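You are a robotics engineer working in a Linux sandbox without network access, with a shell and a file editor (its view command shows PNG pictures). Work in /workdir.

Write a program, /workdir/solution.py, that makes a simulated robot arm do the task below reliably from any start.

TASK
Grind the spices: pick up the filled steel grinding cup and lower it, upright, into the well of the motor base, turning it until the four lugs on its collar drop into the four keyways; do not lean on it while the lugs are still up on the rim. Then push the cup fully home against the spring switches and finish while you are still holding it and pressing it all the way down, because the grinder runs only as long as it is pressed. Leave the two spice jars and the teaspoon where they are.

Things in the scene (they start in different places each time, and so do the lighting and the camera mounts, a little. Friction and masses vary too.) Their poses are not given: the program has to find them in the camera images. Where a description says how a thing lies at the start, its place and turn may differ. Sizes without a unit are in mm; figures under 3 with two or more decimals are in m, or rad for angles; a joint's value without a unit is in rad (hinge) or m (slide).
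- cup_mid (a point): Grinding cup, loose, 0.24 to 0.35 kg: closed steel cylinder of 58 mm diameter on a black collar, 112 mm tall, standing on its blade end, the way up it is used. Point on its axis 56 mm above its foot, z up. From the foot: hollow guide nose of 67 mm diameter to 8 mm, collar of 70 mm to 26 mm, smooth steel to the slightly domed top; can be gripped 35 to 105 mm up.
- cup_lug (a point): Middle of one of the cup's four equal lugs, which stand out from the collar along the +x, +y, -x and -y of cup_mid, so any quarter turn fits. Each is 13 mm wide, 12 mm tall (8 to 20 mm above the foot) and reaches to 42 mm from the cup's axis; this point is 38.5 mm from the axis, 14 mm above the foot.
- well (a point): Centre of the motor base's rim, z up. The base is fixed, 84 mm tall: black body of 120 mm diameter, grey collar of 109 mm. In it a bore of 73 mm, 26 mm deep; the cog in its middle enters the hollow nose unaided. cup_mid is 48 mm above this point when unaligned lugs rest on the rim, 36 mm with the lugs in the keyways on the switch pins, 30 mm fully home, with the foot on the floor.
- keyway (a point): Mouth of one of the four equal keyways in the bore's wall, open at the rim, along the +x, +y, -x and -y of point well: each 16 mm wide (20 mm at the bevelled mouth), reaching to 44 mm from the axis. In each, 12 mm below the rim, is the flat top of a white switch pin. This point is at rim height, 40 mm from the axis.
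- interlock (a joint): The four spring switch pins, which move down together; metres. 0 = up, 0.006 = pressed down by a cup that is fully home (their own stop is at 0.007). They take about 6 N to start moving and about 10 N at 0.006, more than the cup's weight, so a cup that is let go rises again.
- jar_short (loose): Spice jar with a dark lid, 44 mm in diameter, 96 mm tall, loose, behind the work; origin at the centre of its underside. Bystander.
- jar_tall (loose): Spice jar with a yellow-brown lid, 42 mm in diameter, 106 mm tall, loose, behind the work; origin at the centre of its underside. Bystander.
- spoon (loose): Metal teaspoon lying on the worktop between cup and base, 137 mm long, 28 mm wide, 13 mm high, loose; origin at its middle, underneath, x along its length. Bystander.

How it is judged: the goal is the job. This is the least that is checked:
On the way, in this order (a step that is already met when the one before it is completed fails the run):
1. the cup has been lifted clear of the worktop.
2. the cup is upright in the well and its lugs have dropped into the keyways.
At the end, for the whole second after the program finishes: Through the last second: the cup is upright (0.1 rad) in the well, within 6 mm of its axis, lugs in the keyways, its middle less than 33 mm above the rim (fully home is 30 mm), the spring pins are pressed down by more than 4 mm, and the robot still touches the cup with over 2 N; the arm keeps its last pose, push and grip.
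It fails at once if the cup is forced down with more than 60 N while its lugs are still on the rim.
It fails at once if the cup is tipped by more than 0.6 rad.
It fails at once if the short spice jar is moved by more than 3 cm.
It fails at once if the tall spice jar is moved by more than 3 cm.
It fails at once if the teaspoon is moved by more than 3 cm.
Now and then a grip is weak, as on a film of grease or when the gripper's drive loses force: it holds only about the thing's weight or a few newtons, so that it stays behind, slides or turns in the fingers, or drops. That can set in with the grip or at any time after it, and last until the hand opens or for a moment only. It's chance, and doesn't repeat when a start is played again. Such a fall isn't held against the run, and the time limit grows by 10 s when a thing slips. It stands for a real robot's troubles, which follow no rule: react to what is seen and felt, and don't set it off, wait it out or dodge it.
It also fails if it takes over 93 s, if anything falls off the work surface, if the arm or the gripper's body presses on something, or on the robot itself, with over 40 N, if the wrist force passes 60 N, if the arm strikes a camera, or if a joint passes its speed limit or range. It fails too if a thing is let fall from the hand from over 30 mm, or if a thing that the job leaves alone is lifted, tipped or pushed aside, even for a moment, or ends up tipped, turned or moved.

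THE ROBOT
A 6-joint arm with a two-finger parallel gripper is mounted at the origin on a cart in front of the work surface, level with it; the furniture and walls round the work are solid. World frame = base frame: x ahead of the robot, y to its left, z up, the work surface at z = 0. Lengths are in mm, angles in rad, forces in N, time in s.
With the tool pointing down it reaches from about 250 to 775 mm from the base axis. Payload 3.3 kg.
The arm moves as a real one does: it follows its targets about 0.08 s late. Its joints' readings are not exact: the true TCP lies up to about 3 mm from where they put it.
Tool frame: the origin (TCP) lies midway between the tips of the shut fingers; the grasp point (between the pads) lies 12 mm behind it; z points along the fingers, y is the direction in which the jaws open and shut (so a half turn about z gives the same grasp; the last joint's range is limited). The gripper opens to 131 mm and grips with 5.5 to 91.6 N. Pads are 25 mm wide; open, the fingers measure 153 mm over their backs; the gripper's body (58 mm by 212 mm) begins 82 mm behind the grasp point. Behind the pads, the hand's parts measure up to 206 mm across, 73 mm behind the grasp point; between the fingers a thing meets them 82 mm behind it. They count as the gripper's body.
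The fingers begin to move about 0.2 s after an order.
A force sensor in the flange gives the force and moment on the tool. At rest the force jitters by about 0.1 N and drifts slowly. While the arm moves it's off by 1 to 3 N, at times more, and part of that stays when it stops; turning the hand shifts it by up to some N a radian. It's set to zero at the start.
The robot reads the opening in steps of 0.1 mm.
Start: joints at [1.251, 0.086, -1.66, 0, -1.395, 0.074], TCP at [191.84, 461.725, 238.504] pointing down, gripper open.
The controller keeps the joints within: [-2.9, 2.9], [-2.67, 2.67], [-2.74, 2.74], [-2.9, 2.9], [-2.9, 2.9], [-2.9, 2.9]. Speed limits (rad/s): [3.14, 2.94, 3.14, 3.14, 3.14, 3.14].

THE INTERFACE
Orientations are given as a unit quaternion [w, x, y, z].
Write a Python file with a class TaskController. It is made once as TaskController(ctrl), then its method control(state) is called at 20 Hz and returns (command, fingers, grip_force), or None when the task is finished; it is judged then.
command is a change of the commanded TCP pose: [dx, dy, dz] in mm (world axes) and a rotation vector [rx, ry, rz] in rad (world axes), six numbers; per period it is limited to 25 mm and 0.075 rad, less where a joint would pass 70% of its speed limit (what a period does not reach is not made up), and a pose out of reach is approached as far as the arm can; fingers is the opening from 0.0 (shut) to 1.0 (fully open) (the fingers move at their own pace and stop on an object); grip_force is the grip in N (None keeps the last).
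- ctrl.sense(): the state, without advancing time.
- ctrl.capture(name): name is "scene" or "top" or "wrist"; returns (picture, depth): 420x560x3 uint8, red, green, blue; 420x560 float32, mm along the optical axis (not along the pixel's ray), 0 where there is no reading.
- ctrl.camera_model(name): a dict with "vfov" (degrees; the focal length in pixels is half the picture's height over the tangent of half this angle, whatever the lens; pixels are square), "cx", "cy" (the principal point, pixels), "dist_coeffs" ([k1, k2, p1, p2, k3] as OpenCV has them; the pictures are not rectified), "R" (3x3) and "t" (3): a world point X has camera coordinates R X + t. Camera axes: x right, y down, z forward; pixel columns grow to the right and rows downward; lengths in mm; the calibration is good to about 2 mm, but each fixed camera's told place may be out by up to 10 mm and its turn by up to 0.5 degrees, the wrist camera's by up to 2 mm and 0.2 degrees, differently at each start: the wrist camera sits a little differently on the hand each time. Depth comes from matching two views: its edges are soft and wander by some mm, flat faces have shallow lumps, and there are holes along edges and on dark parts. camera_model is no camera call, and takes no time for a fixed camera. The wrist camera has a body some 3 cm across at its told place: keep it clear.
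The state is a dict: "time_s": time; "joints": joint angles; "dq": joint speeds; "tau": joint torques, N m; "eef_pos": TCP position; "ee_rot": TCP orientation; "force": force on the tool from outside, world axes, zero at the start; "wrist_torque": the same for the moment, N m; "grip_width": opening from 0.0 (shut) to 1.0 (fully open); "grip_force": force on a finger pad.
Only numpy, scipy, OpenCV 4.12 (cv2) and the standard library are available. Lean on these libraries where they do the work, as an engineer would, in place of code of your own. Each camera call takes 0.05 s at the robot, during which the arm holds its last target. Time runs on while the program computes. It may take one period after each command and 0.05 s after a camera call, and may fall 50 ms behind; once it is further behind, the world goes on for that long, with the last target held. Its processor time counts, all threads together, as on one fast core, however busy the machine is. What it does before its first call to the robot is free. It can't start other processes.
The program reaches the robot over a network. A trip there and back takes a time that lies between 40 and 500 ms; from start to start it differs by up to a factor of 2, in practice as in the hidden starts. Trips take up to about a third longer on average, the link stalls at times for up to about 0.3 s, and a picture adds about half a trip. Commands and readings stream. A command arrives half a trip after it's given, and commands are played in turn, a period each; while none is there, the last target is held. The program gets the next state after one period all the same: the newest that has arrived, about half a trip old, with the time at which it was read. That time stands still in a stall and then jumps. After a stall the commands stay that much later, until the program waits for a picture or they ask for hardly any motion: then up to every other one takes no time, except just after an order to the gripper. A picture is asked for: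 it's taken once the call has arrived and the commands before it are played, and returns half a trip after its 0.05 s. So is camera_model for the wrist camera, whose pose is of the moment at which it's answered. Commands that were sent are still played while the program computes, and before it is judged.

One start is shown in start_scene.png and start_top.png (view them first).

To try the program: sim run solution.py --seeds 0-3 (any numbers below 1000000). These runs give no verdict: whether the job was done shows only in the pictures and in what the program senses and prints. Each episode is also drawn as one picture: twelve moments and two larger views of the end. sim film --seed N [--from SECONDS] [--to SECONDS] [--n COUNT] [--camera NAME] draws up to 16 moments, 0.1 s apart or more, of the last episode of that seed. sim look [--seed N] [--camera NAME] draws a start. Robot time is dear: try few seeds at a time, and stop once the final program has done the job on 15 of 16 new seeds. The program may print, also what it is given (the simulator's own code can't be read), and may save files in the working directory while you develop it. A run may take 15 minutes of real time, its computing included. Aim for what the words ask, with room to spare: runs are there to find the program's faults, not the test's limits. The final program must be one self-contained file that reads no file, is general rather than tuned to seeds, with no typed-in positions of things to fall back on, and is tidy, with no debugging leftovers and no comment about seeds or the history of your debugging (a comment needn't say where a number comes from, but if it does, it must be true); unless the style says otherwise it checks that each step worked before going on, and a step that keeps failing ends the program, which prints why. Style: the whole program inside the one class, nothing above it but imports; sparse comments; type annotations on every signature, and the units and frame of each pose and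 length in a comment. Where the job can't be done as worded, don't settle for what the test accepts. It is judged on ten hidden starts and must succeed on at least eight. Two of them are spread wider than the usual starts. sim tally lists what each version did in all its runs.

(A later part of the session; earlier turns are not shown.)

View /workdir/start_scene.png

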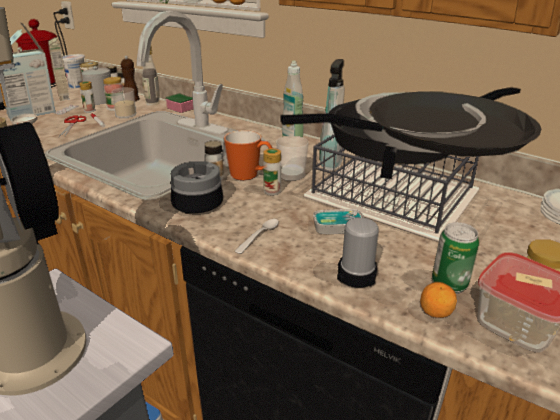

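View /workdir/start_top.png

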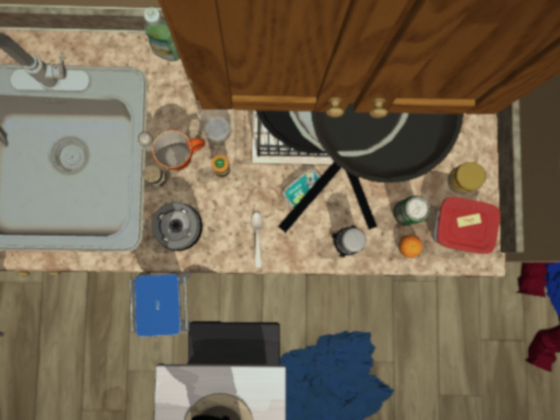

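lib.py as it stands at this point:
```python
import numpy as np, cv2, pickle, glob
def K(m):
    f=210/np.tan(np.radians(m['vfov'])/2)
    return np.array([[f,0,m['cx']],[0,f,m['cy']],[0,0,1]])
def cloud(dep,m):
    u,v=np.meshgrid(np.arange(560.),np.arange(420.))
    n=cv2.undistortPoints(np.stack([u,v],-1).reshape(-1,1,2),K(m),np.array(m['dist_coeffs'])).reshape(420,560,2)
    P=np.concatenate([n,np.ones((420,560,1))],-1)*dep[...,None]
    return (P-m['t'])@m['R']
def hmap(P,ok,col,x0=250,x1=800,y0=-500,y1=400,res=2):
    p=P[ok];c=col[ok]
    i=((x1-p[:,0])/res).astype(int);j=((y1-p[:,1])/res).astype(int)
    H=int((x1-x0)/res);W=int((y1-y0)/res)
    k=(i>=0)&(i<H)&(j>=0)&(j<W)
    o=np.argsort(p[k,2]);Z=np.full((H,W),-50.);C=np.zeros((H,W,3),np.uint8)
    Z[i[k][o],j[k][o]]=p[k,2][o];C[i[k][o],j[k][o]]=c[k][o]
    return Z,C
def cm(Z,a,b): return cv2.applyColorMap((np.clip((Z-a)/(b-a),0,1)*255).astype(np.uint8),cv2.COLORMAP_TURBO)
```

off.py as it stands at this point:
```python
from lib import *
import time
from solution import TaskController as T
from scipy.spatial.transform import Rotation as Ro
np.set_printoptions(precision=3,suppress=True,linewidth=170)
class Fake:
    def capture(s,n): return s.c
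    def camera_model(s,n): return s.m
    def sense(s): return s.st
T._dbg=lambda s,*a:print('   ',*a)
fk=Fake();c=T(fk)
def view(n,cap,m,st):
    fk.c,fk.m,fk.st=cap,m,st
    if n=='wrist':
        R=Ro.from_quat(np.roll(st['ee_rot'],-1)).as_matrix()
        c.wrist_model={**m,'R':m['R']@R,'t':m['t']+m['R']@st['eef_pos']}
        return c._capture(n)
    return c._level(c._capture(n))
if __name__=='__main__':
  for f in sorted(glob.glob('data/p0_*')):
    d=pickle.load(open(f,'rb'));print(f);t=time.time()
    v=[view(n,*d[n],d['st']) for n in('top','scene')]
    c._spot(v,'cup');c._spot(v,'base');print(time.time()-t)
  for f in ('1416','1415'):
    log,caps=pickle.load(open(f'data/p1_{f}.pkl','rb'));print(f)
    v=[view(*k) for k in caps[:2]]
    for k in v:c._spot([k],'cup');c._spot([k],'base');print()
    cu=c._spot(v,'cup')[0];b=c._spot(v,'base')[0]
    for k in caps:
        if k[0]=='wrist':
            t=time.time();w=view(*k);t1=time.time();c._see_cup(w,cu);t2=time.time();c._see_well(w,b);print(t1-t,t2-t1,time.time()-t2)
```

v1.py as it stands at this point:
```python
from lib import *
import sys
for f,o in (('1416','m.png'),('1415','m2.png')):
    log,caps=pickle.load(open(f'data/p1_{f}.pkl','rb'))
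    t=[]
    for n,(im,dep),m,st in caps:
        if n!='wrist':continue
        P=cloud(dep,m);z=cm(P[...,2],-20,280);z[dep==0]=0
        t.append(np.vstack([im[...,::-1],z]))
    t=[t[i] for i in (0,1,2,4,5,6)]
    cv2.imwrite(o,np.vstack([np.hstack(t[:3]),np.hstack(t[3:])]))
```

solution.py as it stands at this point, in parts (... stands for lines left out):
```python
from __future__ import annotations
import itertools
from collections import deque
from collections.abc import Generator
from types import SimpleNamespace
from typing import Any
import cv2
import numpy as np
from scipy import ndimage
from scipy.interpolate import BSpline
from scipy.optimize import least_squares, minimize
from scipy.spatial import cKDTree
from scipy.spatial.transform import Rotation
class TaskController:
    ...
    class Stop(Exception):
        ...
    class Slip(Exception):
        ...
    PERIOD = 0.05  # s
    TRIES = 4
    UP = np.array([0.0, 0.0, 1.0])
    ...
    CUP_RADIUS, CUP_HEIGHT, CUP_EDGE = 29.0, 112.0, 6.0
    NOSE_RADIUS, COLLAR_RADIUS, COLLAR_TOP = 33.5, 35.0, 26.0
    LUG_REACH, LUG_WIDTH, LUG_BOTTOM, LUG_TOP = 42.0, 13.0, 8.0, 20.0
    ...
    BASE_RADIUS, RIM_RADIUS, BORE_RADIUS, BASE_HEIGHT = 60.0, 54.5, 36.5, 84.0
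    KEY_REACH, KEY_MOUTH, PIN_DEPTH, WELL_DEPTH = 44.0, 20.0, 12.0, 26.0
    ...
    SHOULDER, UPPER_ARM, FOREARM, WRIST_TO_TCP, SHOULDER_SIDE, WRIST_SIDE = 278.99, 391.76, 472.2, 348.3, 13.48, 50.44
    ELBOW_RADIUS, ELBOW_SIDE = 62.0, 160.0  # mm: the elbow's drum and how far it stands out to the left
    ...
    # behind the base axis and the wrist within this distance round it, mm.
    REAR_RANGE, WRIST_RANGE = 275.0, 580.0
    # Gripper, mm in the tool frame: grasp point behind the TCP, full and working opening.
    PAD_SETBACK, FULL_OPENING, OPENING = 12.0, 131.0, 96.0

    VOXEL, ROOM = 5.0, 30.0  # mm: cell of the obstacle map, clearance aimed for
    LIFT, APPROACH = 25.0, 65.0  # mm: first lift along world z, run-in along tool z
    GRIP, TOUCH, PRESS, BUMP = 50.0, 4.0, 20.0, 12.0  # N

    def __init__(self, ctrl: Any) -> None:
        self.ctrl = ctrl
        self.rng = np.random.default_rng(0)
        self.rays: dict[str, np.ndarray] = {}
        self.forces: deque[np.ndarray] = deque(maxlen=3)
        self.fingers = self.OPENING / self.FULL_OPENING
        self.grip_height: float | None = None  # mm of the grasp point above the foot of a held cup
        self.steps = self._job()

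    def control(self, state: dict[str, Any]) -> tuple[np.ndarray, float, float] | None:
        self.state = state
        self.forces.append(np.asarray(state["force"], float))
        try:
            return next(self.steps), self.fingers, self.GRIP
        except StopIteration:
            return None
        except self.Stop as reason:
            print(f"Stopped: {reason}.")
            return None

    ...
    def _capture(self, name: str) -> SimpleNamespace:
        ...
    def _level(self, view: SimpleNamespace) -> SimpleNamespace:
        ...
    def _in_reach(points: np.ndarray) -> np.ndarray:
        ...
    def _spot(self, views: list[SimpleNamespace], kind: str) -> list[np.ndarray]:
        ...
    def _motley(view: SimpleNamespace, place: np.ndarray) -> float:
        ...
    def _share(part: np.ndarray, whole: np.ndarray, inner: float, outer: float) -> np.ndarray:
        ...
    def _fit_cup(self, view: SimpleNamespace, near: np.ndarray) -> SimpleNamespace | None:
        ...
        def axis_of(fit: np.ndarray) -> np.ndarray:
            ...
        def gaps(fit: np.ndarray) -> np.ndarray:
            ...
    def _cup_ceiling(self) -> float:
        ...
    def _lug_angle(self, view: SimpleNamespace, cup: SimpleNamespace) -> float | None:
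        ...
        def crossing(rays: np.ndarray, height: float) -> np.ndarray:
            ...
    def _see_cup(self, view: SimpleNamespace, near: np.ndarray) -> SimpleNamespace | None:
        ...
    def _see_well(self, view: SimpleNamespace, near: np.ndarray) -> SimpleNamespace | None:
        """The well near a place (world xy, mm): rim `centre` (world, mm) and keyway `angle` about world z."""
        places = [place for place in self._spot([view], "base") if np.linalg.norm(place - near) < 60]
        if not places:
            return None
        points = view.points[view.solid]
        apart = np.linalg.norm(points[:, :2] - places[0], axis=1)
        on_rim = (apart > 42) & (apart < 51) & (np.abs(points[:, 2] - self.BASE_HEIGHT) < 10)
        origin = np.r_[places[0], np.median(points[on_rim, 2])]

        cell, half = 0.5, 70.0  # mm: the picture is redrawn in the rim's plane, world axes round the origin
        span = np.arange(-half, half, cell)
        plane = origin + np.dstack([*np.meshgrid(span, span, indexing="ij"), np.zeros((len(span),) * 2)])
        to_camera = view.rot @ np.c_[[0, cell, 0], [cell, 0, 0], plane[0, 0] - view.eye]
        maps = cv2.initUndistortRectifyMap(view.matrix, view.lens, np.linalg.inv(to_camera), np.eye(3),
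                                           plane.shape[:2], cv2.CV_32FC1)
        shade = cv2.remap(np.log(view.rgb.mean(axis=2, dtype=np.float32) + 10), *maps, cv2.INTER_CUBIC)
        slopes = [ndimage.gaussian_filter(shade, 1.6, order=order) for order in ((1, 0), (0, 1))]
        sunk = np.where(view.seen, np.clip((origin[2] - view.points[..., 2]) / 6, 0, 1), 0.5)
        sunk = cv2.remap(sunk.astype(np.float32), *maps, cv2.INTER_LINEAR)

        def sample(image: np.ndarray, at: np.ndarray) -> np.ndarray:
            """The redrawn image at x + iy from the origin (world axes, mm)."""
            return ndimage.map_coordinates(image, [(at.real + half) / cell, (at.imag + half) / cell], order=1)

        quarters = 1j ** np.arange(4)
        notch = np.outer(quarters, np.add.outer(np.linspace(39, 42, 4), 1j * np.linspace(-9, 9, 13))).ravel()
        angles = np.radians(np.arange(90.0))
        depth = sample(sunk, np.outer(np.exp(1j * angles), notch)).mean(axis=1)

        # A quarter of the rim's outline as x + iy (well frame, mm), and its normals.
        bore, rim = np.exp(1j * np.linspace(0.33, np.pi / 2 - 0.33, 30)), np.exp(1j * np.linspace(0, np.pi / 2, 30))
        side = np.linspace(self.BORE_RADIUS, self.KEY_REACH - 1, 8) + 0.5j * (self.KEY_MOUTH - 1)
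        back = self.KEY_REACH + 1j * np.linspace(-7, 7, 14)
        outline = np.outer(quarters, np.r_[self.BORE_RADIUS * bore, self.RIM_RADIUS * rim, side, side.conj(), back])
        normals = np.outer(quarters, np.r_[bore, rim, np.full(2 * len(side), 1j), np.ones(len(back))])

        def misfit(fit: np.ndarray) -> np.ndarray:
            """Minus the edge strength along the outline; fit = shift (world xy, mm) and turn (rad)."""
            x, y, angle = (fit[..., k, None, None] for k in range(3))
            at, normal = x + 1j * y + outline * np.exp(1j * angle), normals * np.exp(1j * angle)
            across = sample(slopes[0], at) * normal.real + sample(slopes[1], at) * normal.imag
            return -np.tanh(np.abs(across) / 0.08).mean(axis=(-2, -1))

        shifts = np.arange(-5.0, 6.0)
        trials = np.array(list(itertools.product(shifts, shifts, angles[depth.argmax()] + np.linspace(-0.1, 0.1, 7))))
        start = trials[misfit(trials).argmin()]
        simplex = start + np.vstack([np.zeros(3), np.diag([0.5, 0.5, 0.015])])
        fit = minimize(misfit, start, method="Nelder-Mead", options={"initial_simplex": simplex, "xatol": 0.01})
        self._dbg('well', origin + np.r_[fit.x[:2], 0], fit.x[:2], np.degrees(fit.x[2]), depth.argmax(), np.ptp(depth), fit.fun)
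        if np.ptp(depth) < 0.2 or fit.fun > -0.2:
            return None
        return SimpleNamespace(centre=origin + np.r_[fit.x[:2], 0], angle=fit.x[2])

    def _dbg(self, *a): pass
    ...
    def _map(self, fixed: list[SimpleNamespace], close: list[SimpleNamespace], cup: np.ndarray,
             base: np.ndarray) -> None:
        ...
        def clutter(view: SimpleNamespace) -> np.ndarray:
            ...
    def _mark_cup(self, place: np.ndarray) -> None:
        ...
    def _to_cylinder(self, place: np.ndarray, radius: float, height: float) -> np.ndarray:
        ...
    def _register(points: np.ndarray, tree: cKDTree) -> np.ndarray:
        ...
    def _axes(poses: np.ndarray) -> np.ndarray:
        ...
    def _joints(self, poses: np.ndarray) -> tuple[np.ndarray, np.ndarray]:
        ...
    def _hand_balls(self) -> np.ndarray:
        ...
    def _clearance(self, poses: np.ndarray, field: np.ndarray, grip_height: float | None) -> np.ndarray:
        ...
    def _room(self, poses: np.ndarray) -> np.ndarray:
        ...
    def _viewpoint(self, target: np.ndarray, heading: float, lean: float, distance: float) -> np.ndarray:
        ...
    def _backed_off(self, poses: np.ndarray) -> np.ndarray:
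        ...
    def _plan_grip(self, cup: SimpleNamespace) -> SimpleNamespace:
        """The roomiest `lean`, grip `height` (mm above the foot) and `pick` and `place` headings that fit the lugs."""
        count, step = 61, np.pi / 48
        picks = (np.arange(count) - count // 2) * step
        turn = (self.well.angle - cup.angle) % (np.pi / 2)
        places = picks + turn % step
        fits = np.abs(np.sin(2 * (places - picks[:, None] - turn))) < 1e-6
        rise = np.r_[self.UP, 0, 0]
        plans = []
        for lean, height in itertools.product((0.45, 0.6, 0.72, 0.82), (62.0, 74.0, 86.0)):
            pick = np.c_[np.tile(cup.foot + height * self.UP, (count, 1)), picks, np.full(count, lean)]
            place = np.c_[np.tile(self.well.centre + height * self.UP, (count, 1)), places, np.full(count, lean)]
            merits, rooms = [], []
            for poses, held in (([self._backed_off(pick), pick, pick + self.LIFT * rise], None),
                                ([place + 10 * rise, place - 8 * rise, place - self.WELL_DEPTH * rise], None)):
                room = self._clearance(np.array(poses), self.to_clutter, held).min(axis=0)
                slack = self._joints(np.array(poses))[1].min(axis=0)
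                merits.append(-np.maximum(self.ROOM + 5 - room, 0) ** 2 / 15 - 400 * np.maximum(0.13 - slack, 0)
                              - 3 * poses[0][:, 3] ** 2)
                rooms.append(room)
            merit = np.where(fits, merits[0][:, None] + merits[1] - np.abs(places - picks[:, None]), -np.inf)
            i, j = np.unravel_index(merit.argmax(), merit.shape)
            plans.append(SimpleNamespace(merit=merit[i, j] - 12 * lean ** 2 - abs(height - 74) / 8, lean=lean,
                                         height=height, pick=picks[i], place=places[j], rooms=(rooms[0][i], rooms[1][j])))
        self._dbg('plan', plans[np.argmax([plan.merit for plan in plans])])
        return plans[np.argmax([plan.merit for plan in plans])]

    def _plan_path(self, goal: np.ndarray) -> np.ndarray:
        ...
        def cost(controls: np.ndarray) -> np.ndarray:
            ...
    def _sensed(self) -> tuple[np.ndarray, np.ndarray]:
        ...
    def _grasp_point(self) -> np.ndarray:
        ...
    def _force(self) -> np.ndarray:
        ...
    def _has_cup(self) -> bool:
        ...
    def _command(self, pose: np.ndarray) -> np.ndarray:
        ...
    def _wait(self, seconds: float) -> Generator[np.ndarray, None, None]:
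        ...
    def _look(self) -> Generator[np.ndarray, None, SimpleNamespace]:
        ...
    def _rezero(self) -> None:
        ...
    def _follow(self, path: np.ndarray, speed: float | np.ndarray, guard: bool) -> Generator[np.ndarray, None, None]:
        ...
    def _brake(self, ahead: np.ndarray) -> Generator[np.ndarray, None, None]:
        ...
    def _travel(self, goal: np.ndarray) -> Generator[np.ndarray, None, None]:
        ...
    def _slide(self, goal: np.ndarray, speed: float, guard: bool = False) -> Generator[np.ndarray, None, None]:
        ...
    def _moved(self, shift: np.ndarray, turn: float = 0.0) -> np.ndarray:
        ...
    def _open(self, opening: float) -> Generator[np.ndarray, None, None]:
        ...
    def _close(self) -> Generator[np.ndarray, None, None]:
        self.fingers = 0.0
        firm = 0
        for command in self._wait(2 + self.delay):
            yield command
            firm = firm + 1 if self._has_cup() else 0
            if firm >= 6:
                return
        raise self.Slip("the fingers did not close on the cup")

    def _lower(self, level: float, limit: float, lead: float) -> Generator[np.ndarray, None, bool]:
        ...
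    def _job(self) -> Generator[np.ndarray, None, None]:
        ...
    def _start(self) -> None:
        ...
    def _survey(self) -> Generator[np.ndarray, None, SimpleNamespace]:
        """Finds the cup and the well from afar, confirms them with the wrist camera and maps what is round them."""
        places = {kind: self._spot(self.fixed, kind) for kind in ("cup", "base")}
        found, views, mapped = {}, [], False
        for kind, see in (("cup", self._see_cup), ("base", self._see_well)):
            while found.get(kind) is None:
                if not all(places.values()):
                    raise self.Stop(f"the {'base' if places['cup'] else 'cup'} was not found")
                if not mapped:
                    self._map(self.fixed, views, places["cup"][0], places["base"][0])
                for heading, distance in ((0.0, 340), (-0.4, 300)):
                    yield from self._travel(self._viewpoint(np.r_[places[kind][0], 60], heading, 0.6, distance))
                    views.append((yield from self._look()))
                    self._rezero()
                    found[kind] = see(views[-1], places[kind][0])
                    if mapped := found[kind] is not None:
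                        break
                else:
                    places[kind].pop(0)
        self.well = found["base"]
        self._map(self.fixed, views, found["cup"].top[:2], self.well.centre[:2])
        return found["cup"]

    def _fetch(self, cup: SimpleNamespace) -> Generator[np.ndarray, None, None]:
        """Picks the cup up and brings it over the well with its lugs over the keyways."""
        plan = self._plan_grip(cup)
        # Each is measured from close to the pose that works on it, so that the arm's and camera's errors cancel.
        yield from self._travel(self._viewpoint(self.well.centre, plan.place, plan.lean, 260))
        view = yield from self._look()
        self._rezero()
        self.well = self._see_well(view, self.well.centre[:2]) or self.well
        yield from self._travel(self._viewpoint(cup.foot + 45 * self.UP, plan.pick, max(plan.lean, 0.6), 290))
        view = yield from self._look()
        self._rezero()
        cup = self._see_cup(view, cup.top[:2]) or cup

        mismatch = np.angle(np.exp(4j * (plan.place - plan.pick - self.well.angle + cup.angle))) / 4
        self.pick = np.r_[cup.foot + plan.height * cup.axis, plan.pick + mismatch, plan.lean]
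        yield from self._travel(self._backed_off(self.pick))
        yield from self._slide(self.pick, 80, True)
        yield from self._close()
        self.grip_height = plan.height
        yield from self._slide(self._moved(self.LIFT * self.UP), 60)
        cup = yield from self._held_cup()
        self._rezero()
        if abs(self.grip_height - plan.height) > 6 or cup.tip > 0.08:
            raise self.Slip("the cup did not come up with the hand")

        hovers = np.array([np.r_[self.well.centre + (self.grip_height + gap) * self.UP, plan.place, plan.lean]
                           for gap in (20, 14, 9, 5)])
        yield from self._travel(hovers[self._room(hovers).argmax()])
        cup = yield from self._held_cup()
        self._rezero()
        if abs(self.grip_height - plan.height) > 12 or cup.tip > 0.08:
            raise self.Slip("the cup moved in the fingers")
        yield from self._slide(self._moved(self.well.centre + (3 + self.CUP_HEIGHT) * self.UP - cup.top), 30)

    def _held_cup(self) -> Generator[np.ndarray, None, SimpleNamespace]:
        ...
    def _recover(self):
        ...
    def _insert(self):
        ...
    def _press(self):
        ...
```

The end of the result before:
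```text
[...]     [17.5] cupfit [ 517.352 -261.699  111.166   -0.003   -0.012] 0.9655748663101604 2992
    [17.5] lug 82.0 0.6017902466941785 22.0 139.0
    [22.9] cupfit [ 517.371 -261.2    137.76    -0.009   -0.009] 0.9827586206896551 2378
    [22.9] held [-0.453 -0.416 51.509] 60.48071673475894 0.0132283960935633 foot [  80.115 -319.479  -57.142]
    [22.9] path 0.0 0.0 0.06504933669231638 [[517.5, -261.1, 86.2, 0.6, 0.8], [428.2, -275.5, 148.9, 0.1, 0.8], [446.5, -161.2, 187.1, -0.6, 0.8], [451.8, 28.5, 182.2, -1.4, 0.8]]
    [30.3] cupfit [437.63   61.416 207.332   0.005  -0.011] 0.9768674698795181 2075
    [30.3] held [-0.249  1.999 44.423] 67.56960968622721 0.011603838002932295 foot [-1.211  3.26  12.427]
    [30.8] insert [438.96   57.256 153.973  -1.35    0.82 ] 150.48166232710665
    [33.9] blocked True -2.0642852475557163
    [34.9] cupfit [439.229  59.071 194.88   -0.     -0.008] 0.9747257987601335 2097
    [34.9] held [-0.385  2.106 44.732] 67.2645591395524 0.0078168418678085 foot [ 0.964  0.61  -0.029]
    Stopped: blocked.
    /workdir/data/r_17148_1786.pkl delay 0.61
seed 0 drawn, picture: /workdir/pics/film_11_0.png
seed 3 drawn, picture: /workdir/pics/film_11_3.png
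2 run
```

```bash
cd /workdir; cat > show.py <<'E'
from lib import *
import sys
np.set_printoptions(precision=2,suppress=True,linewidth=170)
ims=[]
for f in sys.argv[1].split(','):
    log,caps,txt,well=pickle.load(open(glob.glob(f'data/r_*_{f}.pkl')[0],'rb'))
    ims+=[cv2.putText(np.clip(c[2][0][:305,:,::-1]*1.3,0,255).astype(np.uint8).copy(),f"{f} {c[3]['time_s']:.1f}",(5,20),0,.6,(0,0,255),2) for c in caps if c[0]=='pic' and c[1]=='wrist']
ims+=[ims[0]*0]*(-len(ims)%3)
cv2.imwrite('m.png',np.vstack([np.hstack(ims[i:i+3]) for i in range(0,len(ims),3)]))
E
cat > tr.py <<'E'
from lib import *
import sys
from scipy.spatial.transform import Rotation as Ro
np.set_printoptions(precision=2,suppress=True,linewidth=170)
log,caps,txt,well=pickle.load(open(glob.glob(f'data/r_*_{sys.argv[1]}.pkl')[0],'rb'))
for st,pose,zero,fi,gh in log[::int(sys.argv[4])]:
    if float(sys.argv[2])<=st['time_s']<=float(sys.argv[3]):
        g=st['eef_pos']-12*Ro.from_quat(np.roll(st['ee_rot'],-1)).as_matrix()[:,2]
        print(f"{st['time_s']:.2f}",pose[:4],g,'F',st['force']-zero,'M',st['wrist_torque'],round(st['grip_width']*131,1),round(st['grip_force'],1))
E
python3 show.py 1787,1786; python3 tr.py 1787 25.5 33 4; python3 tr.py 1786 19 36 5
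```

View /workdir/m.png

```text
25.58 [ 438.78 -277.43  148.23    0.01] [ 442.73 -277.91  163.1 ] F [ 1.18 -0.63 -0.07] M [-0.09  0.59 -0.11] 57.3 50.0
25.77 [ 438.78 -277.43  148.23    0.01] [ 440.71 -277.59  155.96] F [ 0.17 -0.1   0.7 ] M [-0.08  0.65 -0.08] 57.3 50.0
25.97 [ 438.78 -277.43  148.15    0.01] [ 439.12 -277.41  149.67] F [-0.01 -0.6   0.49] M [-0.1   0.65 -0.1 ] 57.3 50.0
26.18 [ 438.78 -277.43  147.74    0.01] [ 438.68 -277.37  147.96] F [ 0.32 -0.34  0.22] M [-0.08  0.64 -0.1 ] 57.3 50.0
26.38 [ 438.78 -277.43  147.33    0.01] [ 438.7  -277.4   147.98] F [ 0.4  -0.42  0.19] M [-0.09  0.63 -0.11] 57.3 50.0
26.58 [ 438.78 -277.43  146.91    0.01] [ 438.73 -277.45  147.99] F [-0.1  -0.41  0.12] M [-0.09  0.66 -0.1 ] 57.3 50.0
26.78 [ 438.78 -277.43  146.56    0.01] [ 438.92 -277.62  148.06] F [ 0.21 -0.9   0.11] M [-0.08  0.66 -0.09] 57.3 50.0
26.92 [ 438.78 -277.43  146.56    0.01] [ 439.07 -277.69  148.1 ] F [ 0.16 -0.61 -0.11] M [-0.09  0.65 -0.11] 57.3 50.0
27.18 [ 438.78 -277.43  146.35    0.01] [ 438.84 -277.49  147.19] F [ 0.24 -0.43 -0.04] M [-0.1   0.65 -0.09] 57.3 50.0
27.37 [ 438.78 -277.43  145.94    0.01] [ 438.79 -277.45  146.77] F [ 0.52 -0.42 -0.35] M [-0.09  0.65 -0.1 ] 57.3 50.0
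27.59 [ 438.78 -277.43  145.53    0.01] [ 438.92 -277.65  146.84] F [ 0.31 -0.22  0.03] M [-0.08  0.65 -0.09] 57.3 50.0
27.79 [ 438.78 -277.43  145.12    0.01] [ 438.76 -277.34  146.26] F [ 0.12 -0.26 -0.01] M [-0.07  0.65 -0.09] 57.3 50.0
27.98 [ 438.78 -277.43  144.71    0.01] [ 438.77 -277.42  145.86] F [-0.33 -0.47 -0.01] M [-0.09  0.65 -0.1 ] 57.3 50.0
28.17 [ 438.78 -277.43  144.29    0.01] [ 438.8  -277.44  145.59] F [ 0.15 -0.07  0.13] M [-0.07  0.65 -0.08] 57.3 50.0
28.38 [ 438.78 -277.43  143.88    0.01] [ 438.81 -277.44  145.17] F [ 0.12 -0.4   0.08] M [-0.09  0.63 -0.08] 57.3 50.0
28.58 [ 438.78 -277.43  143.47    0.01] [ 438.81 -277.43  144.76] F [ 0.35 -0.29 -0.22] M [-0.09  0.66 -0.09] 57.3 50.0
28.78 [ 438.78 -277.43  143.06    0.01] [ 438.83 -277.43  144.34] F [ 0.15 -0.19  0.14] M [-0.08  0.64 -0.09] 57.3 50.0
28.98 [ 438.78 -277.43  142.65    0.01] [ 438.92 -277.43  144.07] F [0.23 0.12 1.17] M [-0.01  0.58 -0.07] 57.3 50.0
29.18 [ 438.78 -277.43  142.24    0.01] [ 439.08 -277.47  143.92] F [0.24 0.63 3.65] M [ 0.22  0.45 -0.01] 57.3 50.0
29.38 [ 438.78 -277.43  142.13    0.01] [ 439.27 -277.51  143.74] F [0.6  1.72 6.77] M [0.51 0.13 0.05] 57.3 50.0
29.58 [ 438.78 -277.43  142.13    0.01] [ 439.47 -277.53  143.58] F [0.39 3.01 9.51] M [ 0.73 -0.04  0.11] 57.3 50.0
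19.21 [ 496.16 -275.19   85.05    0.58] [ 478.8  -287.57  104.69] F [ 0.28 -0.01 -0.24] M [-0.53  0.8  -0.01] 96.0 0.0
19.46 [ 508.37 -267.14   71.4     0.58] [ 484.8  -283.66  101.09] F [-0.03 -0.42  0.13] M [-0.53  0.77 -0.02] 96.0 0.0
19.72 [ 516.38 -261.86   62.45    0.58] [ 496.76 -274.29   84.76] F [ 0.18  0.1  -0.06] M [-0.52  0.79 -0.01] 96.0 0.0
19.97 [ 517.52 -261.1    61.17    0.58] [ 508.62 -265.96   70.64] F [-0.72 -0.11  0.55] M [-0.53  0.78 -0.01] 96.0 0.0
20.21 [ 517.52 -261.1    61.17    0.58] [ 515.54 -259.97   61.15] F [-0.15 -0.11 -0.14] M [-0.51  0.77 -0.01] 96.0 0.0
20.47 [ 517.52 -261.1    61.17    0.58] [ 517.19 -259.92   60.41] F [ 0.03 -0.12 -0.31] M [-0.52  0.78 -0.02] 96.0 0.0
20.72 [ 517.52 -261.1    61.17    0.58] [ 517.63 -260.43   60.85] F [-1.02  0.37  0.18] M [-0.3   0.96  0.17] 57.4 50.0
20.95 [ 517.52 -261.1    61.17    0.58] [ 517.61 -260.43   60.81] F [-0.59  0.46  0.19] M [-0.33  0.91  0.14] 57.4 50.0
21.21 [ 517.52 -261.1    66.79    0.58] [ 517.66 -260.53   60.85] F [ 0.26  0.21 -3.29] M [-0.72  1.17  0.03] 57.4 50.0
21.46 [ 517.52 -261.1    79.79    0.58] [ 517.75 -260.66   60.89] F [ 0.14 -0.17 -3.33] M [-0.81  1.22 -0.01] 57.4 50.0
21.71 [ 517.52 -261.1    86.04    0.58] [ 518.08 -261.72   64.  ] F [ 0.75 -0.24 -3.73] M [-0.88  1.23 -0.07] 57.4 50.0
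21.97 [ 517.52 -261.1    86.17    0.58] [ 518.09 -261.75   80.22] F [ 0.17  0.57 -3.32] M [-0.8   1.17 -0.  ] 57.4 50.0
22.82 [ 517.52 -261.1    86.17    0.58] [ 517.83 -260.77   86.26] F [ 0.24 -0.09 -3.77] M [-0.83  1.21 -0.01] 57.4 50.0
23.20 [ 515.69 -259.92   85.97    0.57] [ 517.82 -260.77   86.26] F [ 0.13 -0.03 -0.13] M [-0.8   1.21 -0.03] 57.4 50.0
23.44 [ 505.21 -253.67   85.34    0.48] [ 517.82 -260.79   86.26] F [0.25 0.07 0.28] M [-0.81  1.2  -0.02] 57.4 50.0
23.71 [ 484.35 -244.83   87.7     0.33] [ 516.29 -259.38   86.41] F [ 0.31 -0.84  0.25] M [-0.82  1.19 -0.06] 57.4 50.0
23.95 [ 460.01 -243.43   99.43    0.19] [ 505.83 -251.53   85.08] F [0.61 0.4  0.75] M [-0.71  1.27 -0.03] 57.4 50.0
24.19 [ 438.84 -256.96  124.48    0.13] [ 485.38 -242.39   87.48] F [ 0.57  0.07 -0.11] M [-0.49  1.39  0.01] 57.4 50.0
24.46 [ 424.94 -282.77  159.12    0.16] [ 460.19 -240.33   99.79] F [-0.89  0.24  0.04] M [-0.25  1.53  0.03] 57.3 50.0
24.68 [ 419.81 -285.69  186.74    0.08] [ 441.25 -253.56  122.21] F [ 0.86 -1.28  0.37] M [-0.19  1.48 -0.02] 57.3 50.0
24.94 [ 423.25 -262.74  195.91   -0.08] [ 425.67 -278.23  155.38] F [-0.17 -1.19  1.07] M [-0.3   1.39 -0.09] 57.3 50.0
25.20 [ 427.6  -241.78  196.89   -0.21] [ 420.42 -287.51  186.77] F [-0.64 -1.51  1.54] M [-0.26  1.39 -0.16] 57.3 50.0
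25.45 [ 430.62 -228.19  196.3    -0.28] [ 422.73 -263.38  196.74] F [-0.46  0.26  1.45] M [0.12 1.44 0.01] 57.3 50.0
25.70 [ 432.82 -218.56  195.52   -0.34] [ 426.97 -241.39  197.65] F [-0.24 -1.2   0.21] M [ 0.3   1.43 -0.  ] 57.3 50.0
25.95 [ 434.74 -210.31  194.67   -0.38] [ 429.77 -227.55  196.31] F [ 0.09 -1.12 -0.78] M [ 0.42  1.38 -0.01] 57.3 50.0
26.21 [ 436.71 -201.91  193.65   -0.43] [ 431.62 -217.97  194.9 ] F [ 0.21 -0.68 -0.13] M [ 0.46  1.37 -0.02] 57.3 50.0
26.45 [ 439.06 -191.99  192.28   -0.48] [ 433.1  -210.52  193.81] F [ 0.12 -0.27 -0.02] M [ 0.52  1.34 -0.  ] 57.3 50.0
26.71 [ 442.29 -178.59  190.19   -0.56] [ 435.12 -202.44  192.93] F [-0.45 -0.86  0.44] M [ 0.58  1.36 -0.04] 57.3 50.0
26.95 [ 447.2  -158.36  186.65   -0.66] [ 438.94 -192.6   193.59] F [-0.15 -0.7  -0.58] M [ 0.67  1.33 -0.04] 57.3 50.0
27.20 [ 453.04 -132.85  182.33   -0.8 ] [ 442.43 -179.31  193.58] F [-1.48 -1.2  -0.6 ] M [ 0.73  1.26 -0.04] 57.3 50.0
27.45 [ 458.59 -105.66  178.2    -0.93] [ 443.94 -159.28  185.39] F [-0.46 -0.54 -0.7 ] M [ 0.88  1.2  -0.05] 57.3 50.0
27.70 [463.36 -77.51 174.62  -1.07] [ 450.2  -133.61  181.19] F [-0.62 -2.84  0.39] M [ 1.04  1.07 -0.03] 57.3 50.0
27.94 [466.82 -48.4  171.98  -1.2 ] [ 456.47 -107.57  177.99] F [ 0.51 -0.79 -1.07] M [ 1.14  0.9  -0.03] 57.3 50.0
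28.20 [467.81 -17.54 171.09  -1.33] [461.64 -78.68 174.32] F [-0.43 -1.76 -0.73] M [ 1.28  0.7  -0.03] 57.3 50.0
28.45 [461.36  16.33 175.52  -1.42] [465.35 -49.77 171.86] F [-0.1  -0.1  -0.24] M [ 1.36  0.55 -0.01] 57.3 50.0
28.70 [436.85  42.71 189.82  -1.36] [466.64 -19.06 171.07] F [-0.7  -0.04 -0.73] M [ 1.4   0.36 -0.01] 57.3 50.0
28.96 [434.45  57.64 172.96  -1.34] [460.7   15.99 175.12] F [ 0.38 -1.13 -1.02] M [1.49 0.14 0.06] 57.3 50.0
29.21 [438.3   59.34 163.39  -1.35] [437.92  43.44 189.25] F [-2.98 -1.12  1.19] M [ 1.31  0.41 -0.11] 57.3 50.0
29.44 [438.3   59.34 163.39  -1.35] [432.5   56.15 175.84] F [-0.57 -1.01  1.04] M [ 1.34  0.34 -0.02] 57.3 50.0
30.30 [438.33  59.23 162.91  -1.35] [437.99  59.38 163.01] F [-0.02 -0.19 -0.23] M [ 1.42  0.32 -0.02] 57.3 50.0
30.57 [438.81  57.72 156.09  -1.35] [438.17  59.37 163.18] F [ 0.06 -0.08 -0.47] M [ 1.4   0.34 -0.02] 57.3 50.0
30.82 [438.96  57.26 153.97  -1.35] [438.93  59.31 163.49] F [ 0.12  0.21 -0.05] M [ 1.4   0.35 -0.02] 57.3 50.0
31.06 [438.96  57.26 153.97  -1.35] [441.52  59.63 159.61] F [ 1.03 -0.11  0.22] M [1.4  0.32 0.02] 57.3 50.0
31.32 [438.96  57.26 153.6   -1.35] [439.72  57.48 154.74] F [ 0.05  0.05 -0.43] M [ 1.42  0.32 -0.03] 57.3 50.0
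31.57 [438.96  57.26 153.14  -1.35] [439.54  57.28 154.62] F [ 0.13  0.09 -0.24] M [ 1.41  0.32 -0.01] 57.3 50.0
31.81 [438.96  57.26 152.72  -1.35] [439.4   57.21 153.98] F [-0.04  0.04 -0.23] M [ 1.41  0.34 -0.  ] 57.3 50.0
32.07 [438.96  57.26 152.1   -1.35] [439.29  57.15 153.41] F [ 0.42  0.41 -0.32] M [ 1.41  0.32 -0.02] 57.3 50.0
32.32 [438.96  57.26 151.74  -1.35] [439.43  57.18 153.15] F [ 0.24  0.08 -0.36] M [ 1.43  0.32 -0.03] 57.3 50.0
32.57 [438.96  57.26 151.12  -1.35] [439.35  57.16 152.42] F [-0.11 -0.07 -0.2 ] M [ 1.41  0.33 -0.02] 57.3 50.0
32.81 [438.96  57.26 150.63  -1.35] [439.35  57.18 152.12] F [-0.33 -0.03  0.11] M [ 1.41  0.34 -0.01] 57.3 50.0
33.06 [438.96  57.26 150.03  -1.35] [439.29  57.18 151.44] F [ 0.31  0.21 -0.05] M [ 1.41  0.33 -0.01] 57.3 50.0
33.31 [438.96  57.26 149.53  -1.35] [439.38  57.16 151.01] F [-0.03  0.24 -0.18] M [ 1.41  0.33 -0.02] 57.3 50.0
33.54 [438.96  57.26 148.95  -1.35] [439.34  57.18 150.44] F [ 0.15  0.08 -0.09] M [ 1.43  0.35 -0.02] 57.3 50.0
33.80 [438.96  57.26 148.42  -1.35] [439.4   57.13 150.21] F [-1.45  1.79  3.84] M [ 1.04  0.49 -0.22] 57.3 50.0
34.07 [438.96  57.26 148.42  -1.35] [439.48  57.04 150.19] F [-5.35  5.06 12.31] M [ 0.27  0.89 -0.7 ] 57.3 50.0
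34.90 [438.96  57.26 148.42  -1.35] [439.61  56.97 150.15] F [-5.72  6.09 14.5 ] M [ 0.07  0.88 -0.76] 57.3 50.0
```

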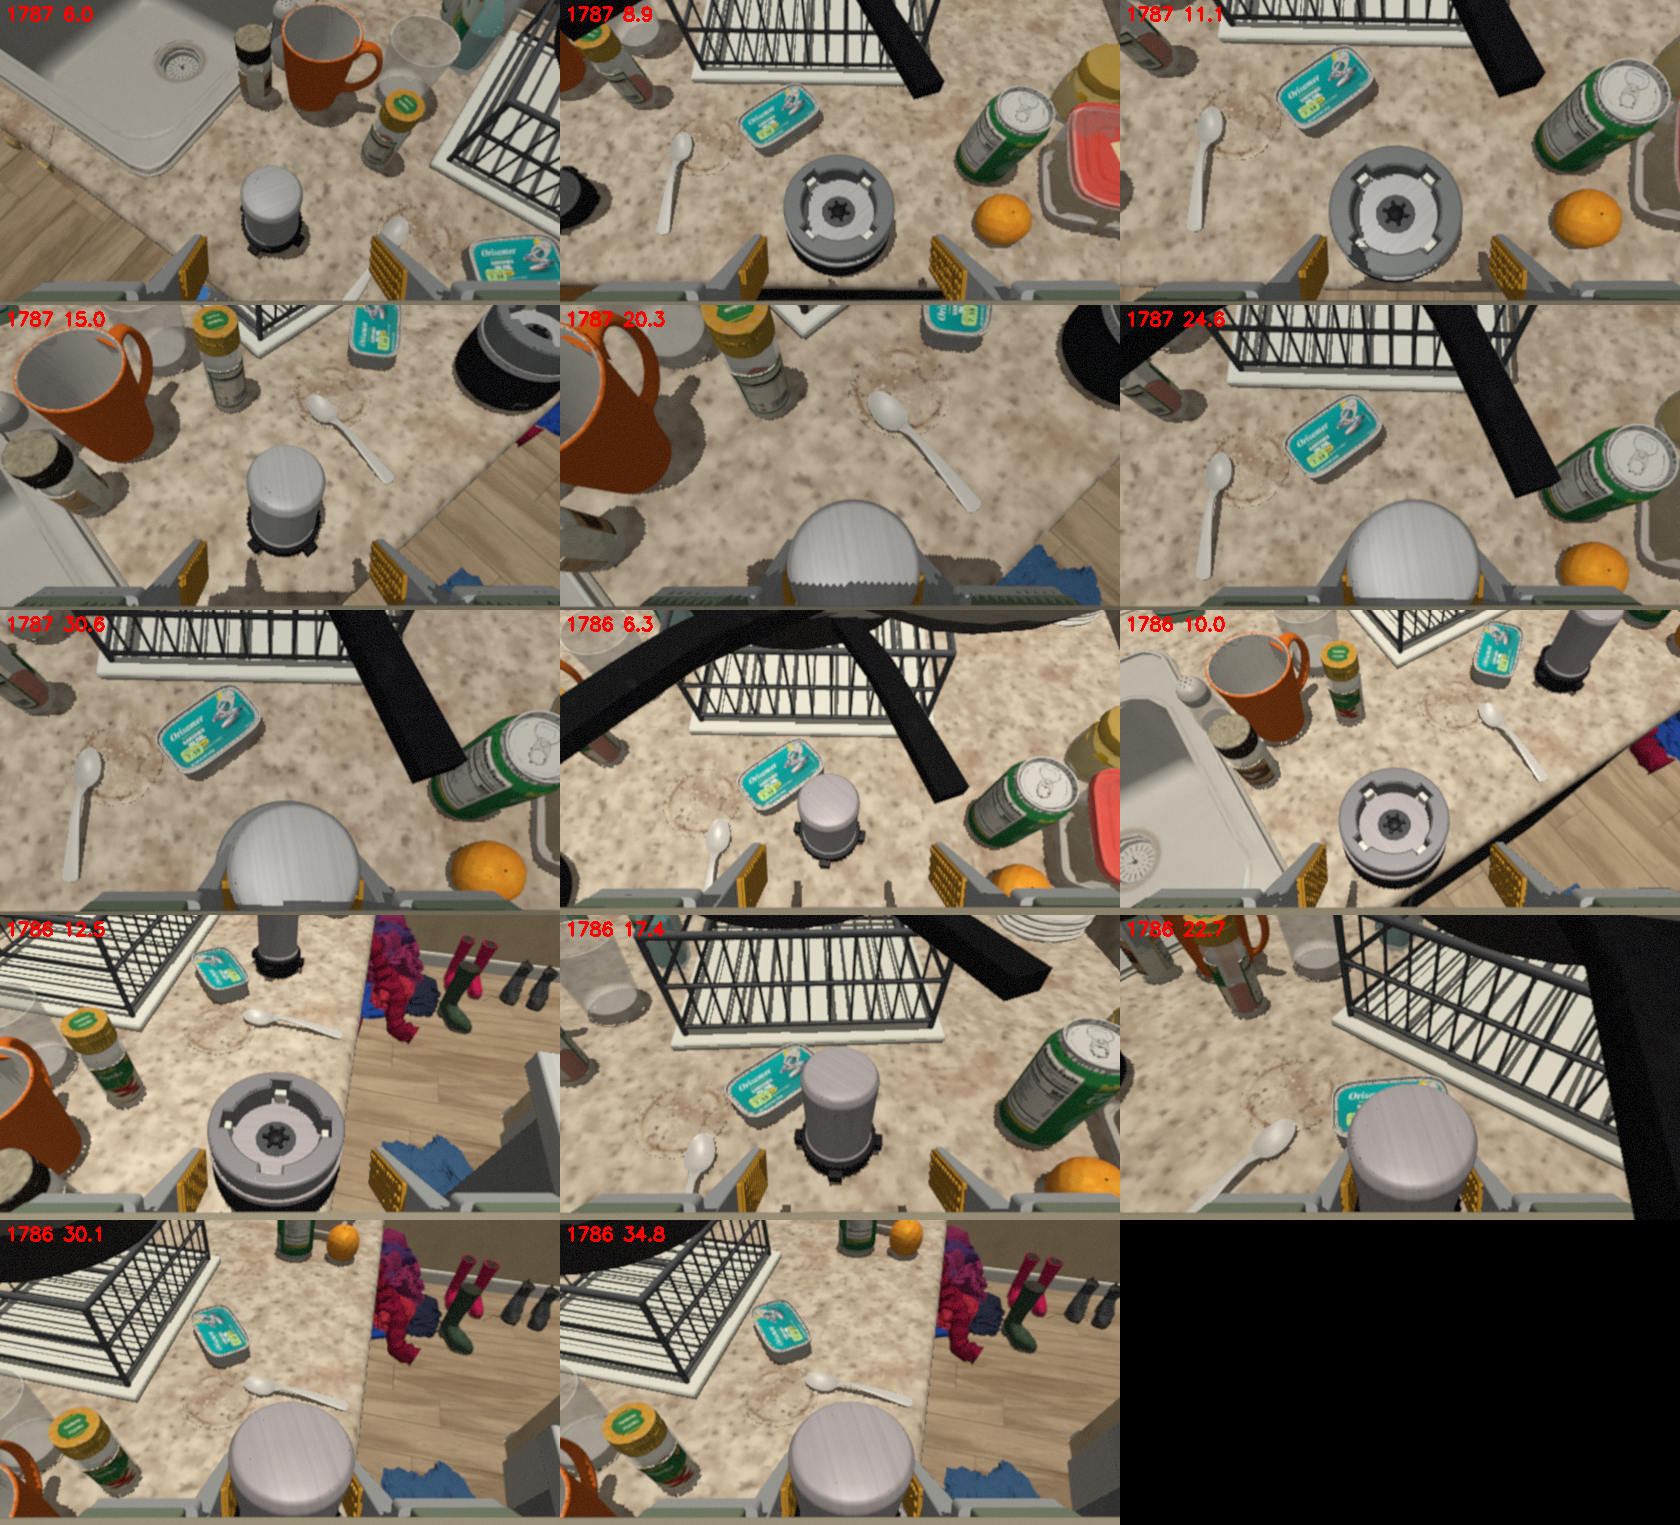

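```bash
cd /workdir; cat > ed.py <<'E'
s=open('solution.py').read()
def rep(a,b):
    global s
    assert s.count(a)==1,(a,s.count(a)); s=s.replace(a,b)
def span(a,b,new):
    global s
    i=s.index(a);j=s.index(b,i) if b else len(s); s=s[:i]+new+s[j:]
def save(): open('solution.py','w').write(s)
E
python3 - <<'E'
from ed import *
span("        quarters = 1j ** np.arange(4)\n","        # A quarter of the rim's","        quarters = 1j ** np.arange(4)\n")
span("        def misfit(","    def _dbg",'''        def misfit(fit: np.ndarray, depth_weight: float = 0.0) -> np.ndarray:
            """Minus the strength of the edges along the outline; fit = shift (world xy, mm) and turn (rad)."""
            x, y, angle = (fit[..., k, None, None] for k in range(3))
            at, normal = x + 1j * y + outline * np.exp(1j * angle), normals * np.exp(1j * angle)
            edge = np.tanh(np.abs(sample(slopes[0], at) * normal.real + sample(slopes[1], at) * normal.imag) / 0.08)
            if depth_weight:
                edge += depth_weight * (sample(sunk, at + 3 * normal) - sample(sunk, at - 3 * normal))
            return -edge.mean(axis=(-2, -1))

        ring = np.abs(np.hypot(span[30:-29, None], span[30:-29]) - 46) < 9
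        match = cv2.matchTemplate(sunk, ring.astype(np.float32), cv2.TM_CCORR)
        start = np.r_[(np.array(np.unravel_index(match.argmin(), match.shape)) - 30) * cell, 0]
        shifts = np.array(list(itertools.product(range(-4, 5), range(-4, 5), [0])))
        turns = np.outer(np.radians(np.arange(-45, 45)), [0, 0, 1])
        for changes in (shifts, turns, shifts, turns):
            start = start + changes[misfit(start + changes, 1.0).argmin()]
        simplex = start + np.vstack([np.zeros(3), np.diag([0.5, 0.5, 0.015])])
        fit = minimize(misfit, start, method="Nelder-Mead", options={"initial_simplex": simplex, "xatol": 0.01})
        contrast = np.median(misfit(fit.x + turns, 1.0)) - misfit(fit.x, 1.0)
        self._dbg('well', origin + np.r_[fit.x[:2], 0], fit.x[:2], np.degrees(fit.x[2]), fit.fun, contrast)
        if fit.fun > -0.33 or contrast < 0.12:
            return None
        return SimpleNamespace(centre=origin + np.r_[fit.x[:2], 0], angle=fit.x[2])

''')
rep("np.r_[bore, rim, np.full(2 * len(side), 1j), np.ones(len(back))]","np.r_[-bore, rim, np.repeat([-1j, 1j], len(side)), -np.ones(len(back))]")
rep("(well frame, mm), and its normals.","(well frame, mm), and its normals, pointing off the rim.")
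span("    def _fetch(",None,'''    def _inspect(self, target: np.ndarray, heading: float, lean: float,
                 distance: float) -> Generator[np.ndarray, None, SimpleNamespace]:
        """Goes to look at a world point (mm) from about this heading, lean and distance (mm)."""
        yield from self._travel(self._viewpoint(target, heading, lean, distance))
        view = yield from self._look()
        self._rezero()
        return view

    def _fetch(self, cup: SimpleNamespace) -> Generator[np.ndarray, None, None]:
        """Picks the cup up and brings it just over the well with its lugs over the keyways."""
        # Each is measured from close to the pose that works on it, so that the arm's and camera's errors cancel.
        for _ in range(self.TRIES):
            self.plan = plan = self._plan_grip(cup)
            view = yield from self._inspect(self.well.centre, plan.place, plan.lean, 260)
            self.well = self._see_well(view, self.well.centre[:2]) or self.well
            view = yield from self._inspect(cup.foot + 45 * self.UP, plan.pick, plan.lean, 290)
            cup = self._see_cup(view, cup.top[:2]) or cup
            mismatch = np.angle(np.exp(4j * (plan.place - plan.pick - self.well.angle + cup.angle))) / 4
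            if abs(mismatch) < 0.1:
                break
        else:
            raise self.Stop("the pictures disagree on how the lugs and keyways are turned")

        self.pick = np.r_[cup.foot + plan.height * cup.axis, plan.pick + mismatch, plan.lean]
        yield from self._travel(self._backed_off(self.pick))
        yield from self._slide(self.pick, 80, True)
        yield from self._close()
        yield from self._slide(self._moved(self.LIFT * self.UP), 60)
        lifted = yield from self._held_cup()
        self._rezero()
        if abs(self.grip_height - plan.height) > 6 or lifted.tip > 0.08:
            raise self.Slip("the cup did not come up with the hand")

        hovers = np.array([np.r_[self.well.centre + (self.grip_height + gap) * self.UP, plan.place, plan.lean]
                           for gap in (24, 16, 10, 5)])
        yield from self._travel(hovers[self._room(hovers).argmax()])
        cup = yield from self._held_cup()
        self._rezero()
        if cup.tip > 0.08:
            raise self.Slip("the cup turned in the fingers")
        # The hand hides the cup's near side, so along the heading only a change since the lift can be trusted.
        ahead, left = cup.offset - [lifted.offset[0], 0]
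        offset = Rotation.from_euler("z", plan.place).apply([ahead, left, -self.grip_height])
        yield from self._slide(np.r_[self.well.centre - offset + 3 * self.UP, self.pose[3:]], 30)

    def _held_cup(self) -> Generator[np.ndarray, None, SimpleNamespace]:
        """The cup between the fingers, with its top's `offset` ahead and left of the grasp point (mm)."""
        view = yield from self._look()
        cup = self._fit_cup(view, self.pose[:2])
        if cup is None or not self._has_cup():
            raise self.Slip("the cup is not between the fingers")
        self.grip_height = self._grasp_point()[2] - cup.foot[2]
        cup.offset = Rotation.from_euler("z", -self.pose[3]).apply(cup.top - self._grasp_point())[:2]
        self._dbg('held', cup.offset, self.grip_height, cup.tip, 'top', cup.top - self.well.centre, 'F', self._force())
        return cup

    def _recover(self):
        raise self.Stop("todo")
        yield

    def _contact(self) -> np.ndarray:
        """Where the cup's foot bears on something, from the wrist moment (world xy from the cup's axis, mm)."""
        force, moment = np.split(np.mean(self.loads, axis=0) - self.zero, 2)
        foot = self.SENSOR_SETBACK * self._axes(self.pose)[:, 2] - self.grip_height * self.UP  # mm from the sensor
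        moment = 1000 * moment - np.cross(foot, force)
        return np.array([-moment[1], moment[0]]) / max(force[2], 1)

    def _insert(self) -> Generator[np.ndarray, None, None]:
        """Lowers the cup lightly; where it catches, lifts it, shifts or turns it and tries again."""
        turns = iter([0.0, 0.0, 0.09, -0.18, 0.27, -0.36, 0.45, -0.54])
        self._dbg('insert', self.pose)
        for _ in range(12):
            yield from self._wait(self.delay)
            self.zero = np.mean(self.loads, axis=0)
            rim = self.well.centre[2] + self.grip_height  # mm, world z of the grasp point with the foot at the rim
            if not (yield from self._lower(rim - self.LUG_BOTTOM - 5, self.TOUCH, 1.4)):
                yield from self._lower(rim - self.LUG_BOTTOM - self.PIN_DEPTH + 2, self.TOUCH, 2.5)
            cup = yield from self._held_cup()
            depth = self.well.centre[2] - cup.foot[2]
            self._dbg('depth', depth, self.pose, self._contact())
            if depth > self.LUG_BOTTOM + 6:
                return
            nose_in = depth > self.LUG_BOTTOM / 2
            turn = next(turns, None) if nose_in else 0.0
            if turn is None:
                break
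            contact = self._contact()
            shift = -contact / max(np.linalg.norm(contact), 15) * (1.0 if nose_in else 2.5)
            yield from self._slide(self._moved((rim - depth + 1.5 - self.pose[2]) * self.UP), 20)
            yield from self._slide(self._moved(np.r_[shift, 0], turn), 30)
        raise self.Stop("the lugs do not drop into the keyways")

    def _press(self):
        rim = self.well.centre[2] + self.grip_height
        blocked = yield from self._lower(rim - 30, self.PRESS, 1.5)
        cup = yield from self._held_cup()
        self._dbg('end', self.pose)
        yield from self._wait(1.5)
        cup = yield from self._held_cup()
''')
rep("""                    yield from self._travel(self._viewpoint(np.r_[places[kind][0], 60], heading, 0.6, distance))
                    views.append((yield from self._look()))
                    self._rezero()
""","""                    views.append((yield from self._inspect(np.r_[places[kind][0], 60], heading, 0.6, distance)))
""")
rep("""            if firm >= 6:
""","""            if firm >= 6:
                self.grip_height = self.plan.height
""")
import ed
ed.s=ed.s.replace("self.forces","self.loads")
rep('''np.asarray(state["force"], float))''','''np.r_[state["force"], state["wrist_torque"]])''')
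rep("return np.mean(self.loads, axis=0) - self.zero","return (np.mean(self.loads, axis=0) - self.zero)[:3]")
rep("""96.0
""","""96.0
    SENSOR_SETBACK = 200.0  # mm, tool frame: the force sensor behind the grasp point
""")
rep("(0.45, 0.6, 0.72, 0.82)","(0.55, 0.65, 0.74, 0.82)")
rep("50.0, 4.0, 20.0, 12.0","50.0, 3.0, 16.0, 12.0")
rep("((0.0, 340), (-0.4, 300))","((-0.1, 340), (-0.5, 300))")
save()
E
cat > replay.py <<'E'
from off import *
import sys
def load(f):
    log,caps,txt,well=pickle.load(open(glob.glob(f'data/r_*_{f}.pkl')[0],'rb'))
    class F:
        def __init__(s): s.i=0;s.st=log[0][0]
        def nxt(s,n): s.i+=1;s.st=caps[s.i-1][3];return caps[s.i-1][2]
        capture=camera_model=nxt
        def sense(s): return s.st
    k=T(F());k.state=log[0][0];k.loads.append(np.zeros(6));k._start()
    vs=[]
    while k.ctrl.i<len(caps):
        v=k._capture(caps[k.ctrl.i][1]);v.st=k.state;vs.append(v)
    return k,vs,well,log
if __name__=='__main__':
    T._dbg=lambda s,*a:a[0]!='spot' and print('   ',*a)
    for f in sys.argv[1:]:
        k,vs,well,log=load(f)
        for v in vs[:4]: k._see_well(v,well.centre[:2])
    for f,b in (('1416',[478,-350]),('1415',[436,141])):
        for k in pickle.load(open(f'data/p1_{f}.pkl','rb'))[1]:
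            if k[0]=='wrist': c._see_well(view(*k),np.array(b))
E
python3 replay.py 1787 1786
```

```text
    well [ 443.492 -278.353   84.641] [0.992 2.147] -43.76012892919753 -0.6336668121799198 0.5997538449395642
    well [ 442.534 -277.612   83.632] [ 0.034 -0.112] -44.52914532237135 -0.6584937221267027 0.643652931108526
    well [ 437.683 -279.603   80.62 ] [-1.817 -2.103] 44.288709668920845 -0.20257853232572706 0.185329468200927
    well [435.803  77.641  81.007] [-0.697  1.141] 7.156064114575611 -0.6612290226922782 0.6186982820395569
    well [436.135  78.878  82.912] [-3.365 17.378] 7.678916241626909 -0.5993943555661778 0.590771589179969
    well [ 474.273 -352.241   79.964] [-4.227  3.259] -33.24742665708543 -0.3150886984779394 0.24034024207914717
    well [ 478.366 -349.957   81.505] [-0.134 -0.457] -32.72468269779694 -0.5799302209741671 0.5321378993455891
    well [ 476.169 -351.409   79.979] [0.669 1.091] -32.60346869439606 -0.5690485927365571 0.5251876561005344
    well [ 478.765 -351.256   84.318] [-8.735 -4.756] -34.56433160980024 -0.5026123524072535 0.4388675000889668
    well [434.507 142.215  80.409] [-1.993 -0.285] -21.48018718414729 -0.5308845139107766 0.5442425235652573
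    well [436.425 140.147  80.967] [-3.075  0.647] -22.676773888981526 -0.4593263644719515 0.425177291761228
    well [434.701 139.543  81.634] [-7.799  6.043] -22.6024246228527 -0.3282062108117886 0.2731880472895337
    well [437.65  140.992  80.989] [-1.85   1.492] -24.305417862104076 -0.650258304782122 0.5885611127817412
```

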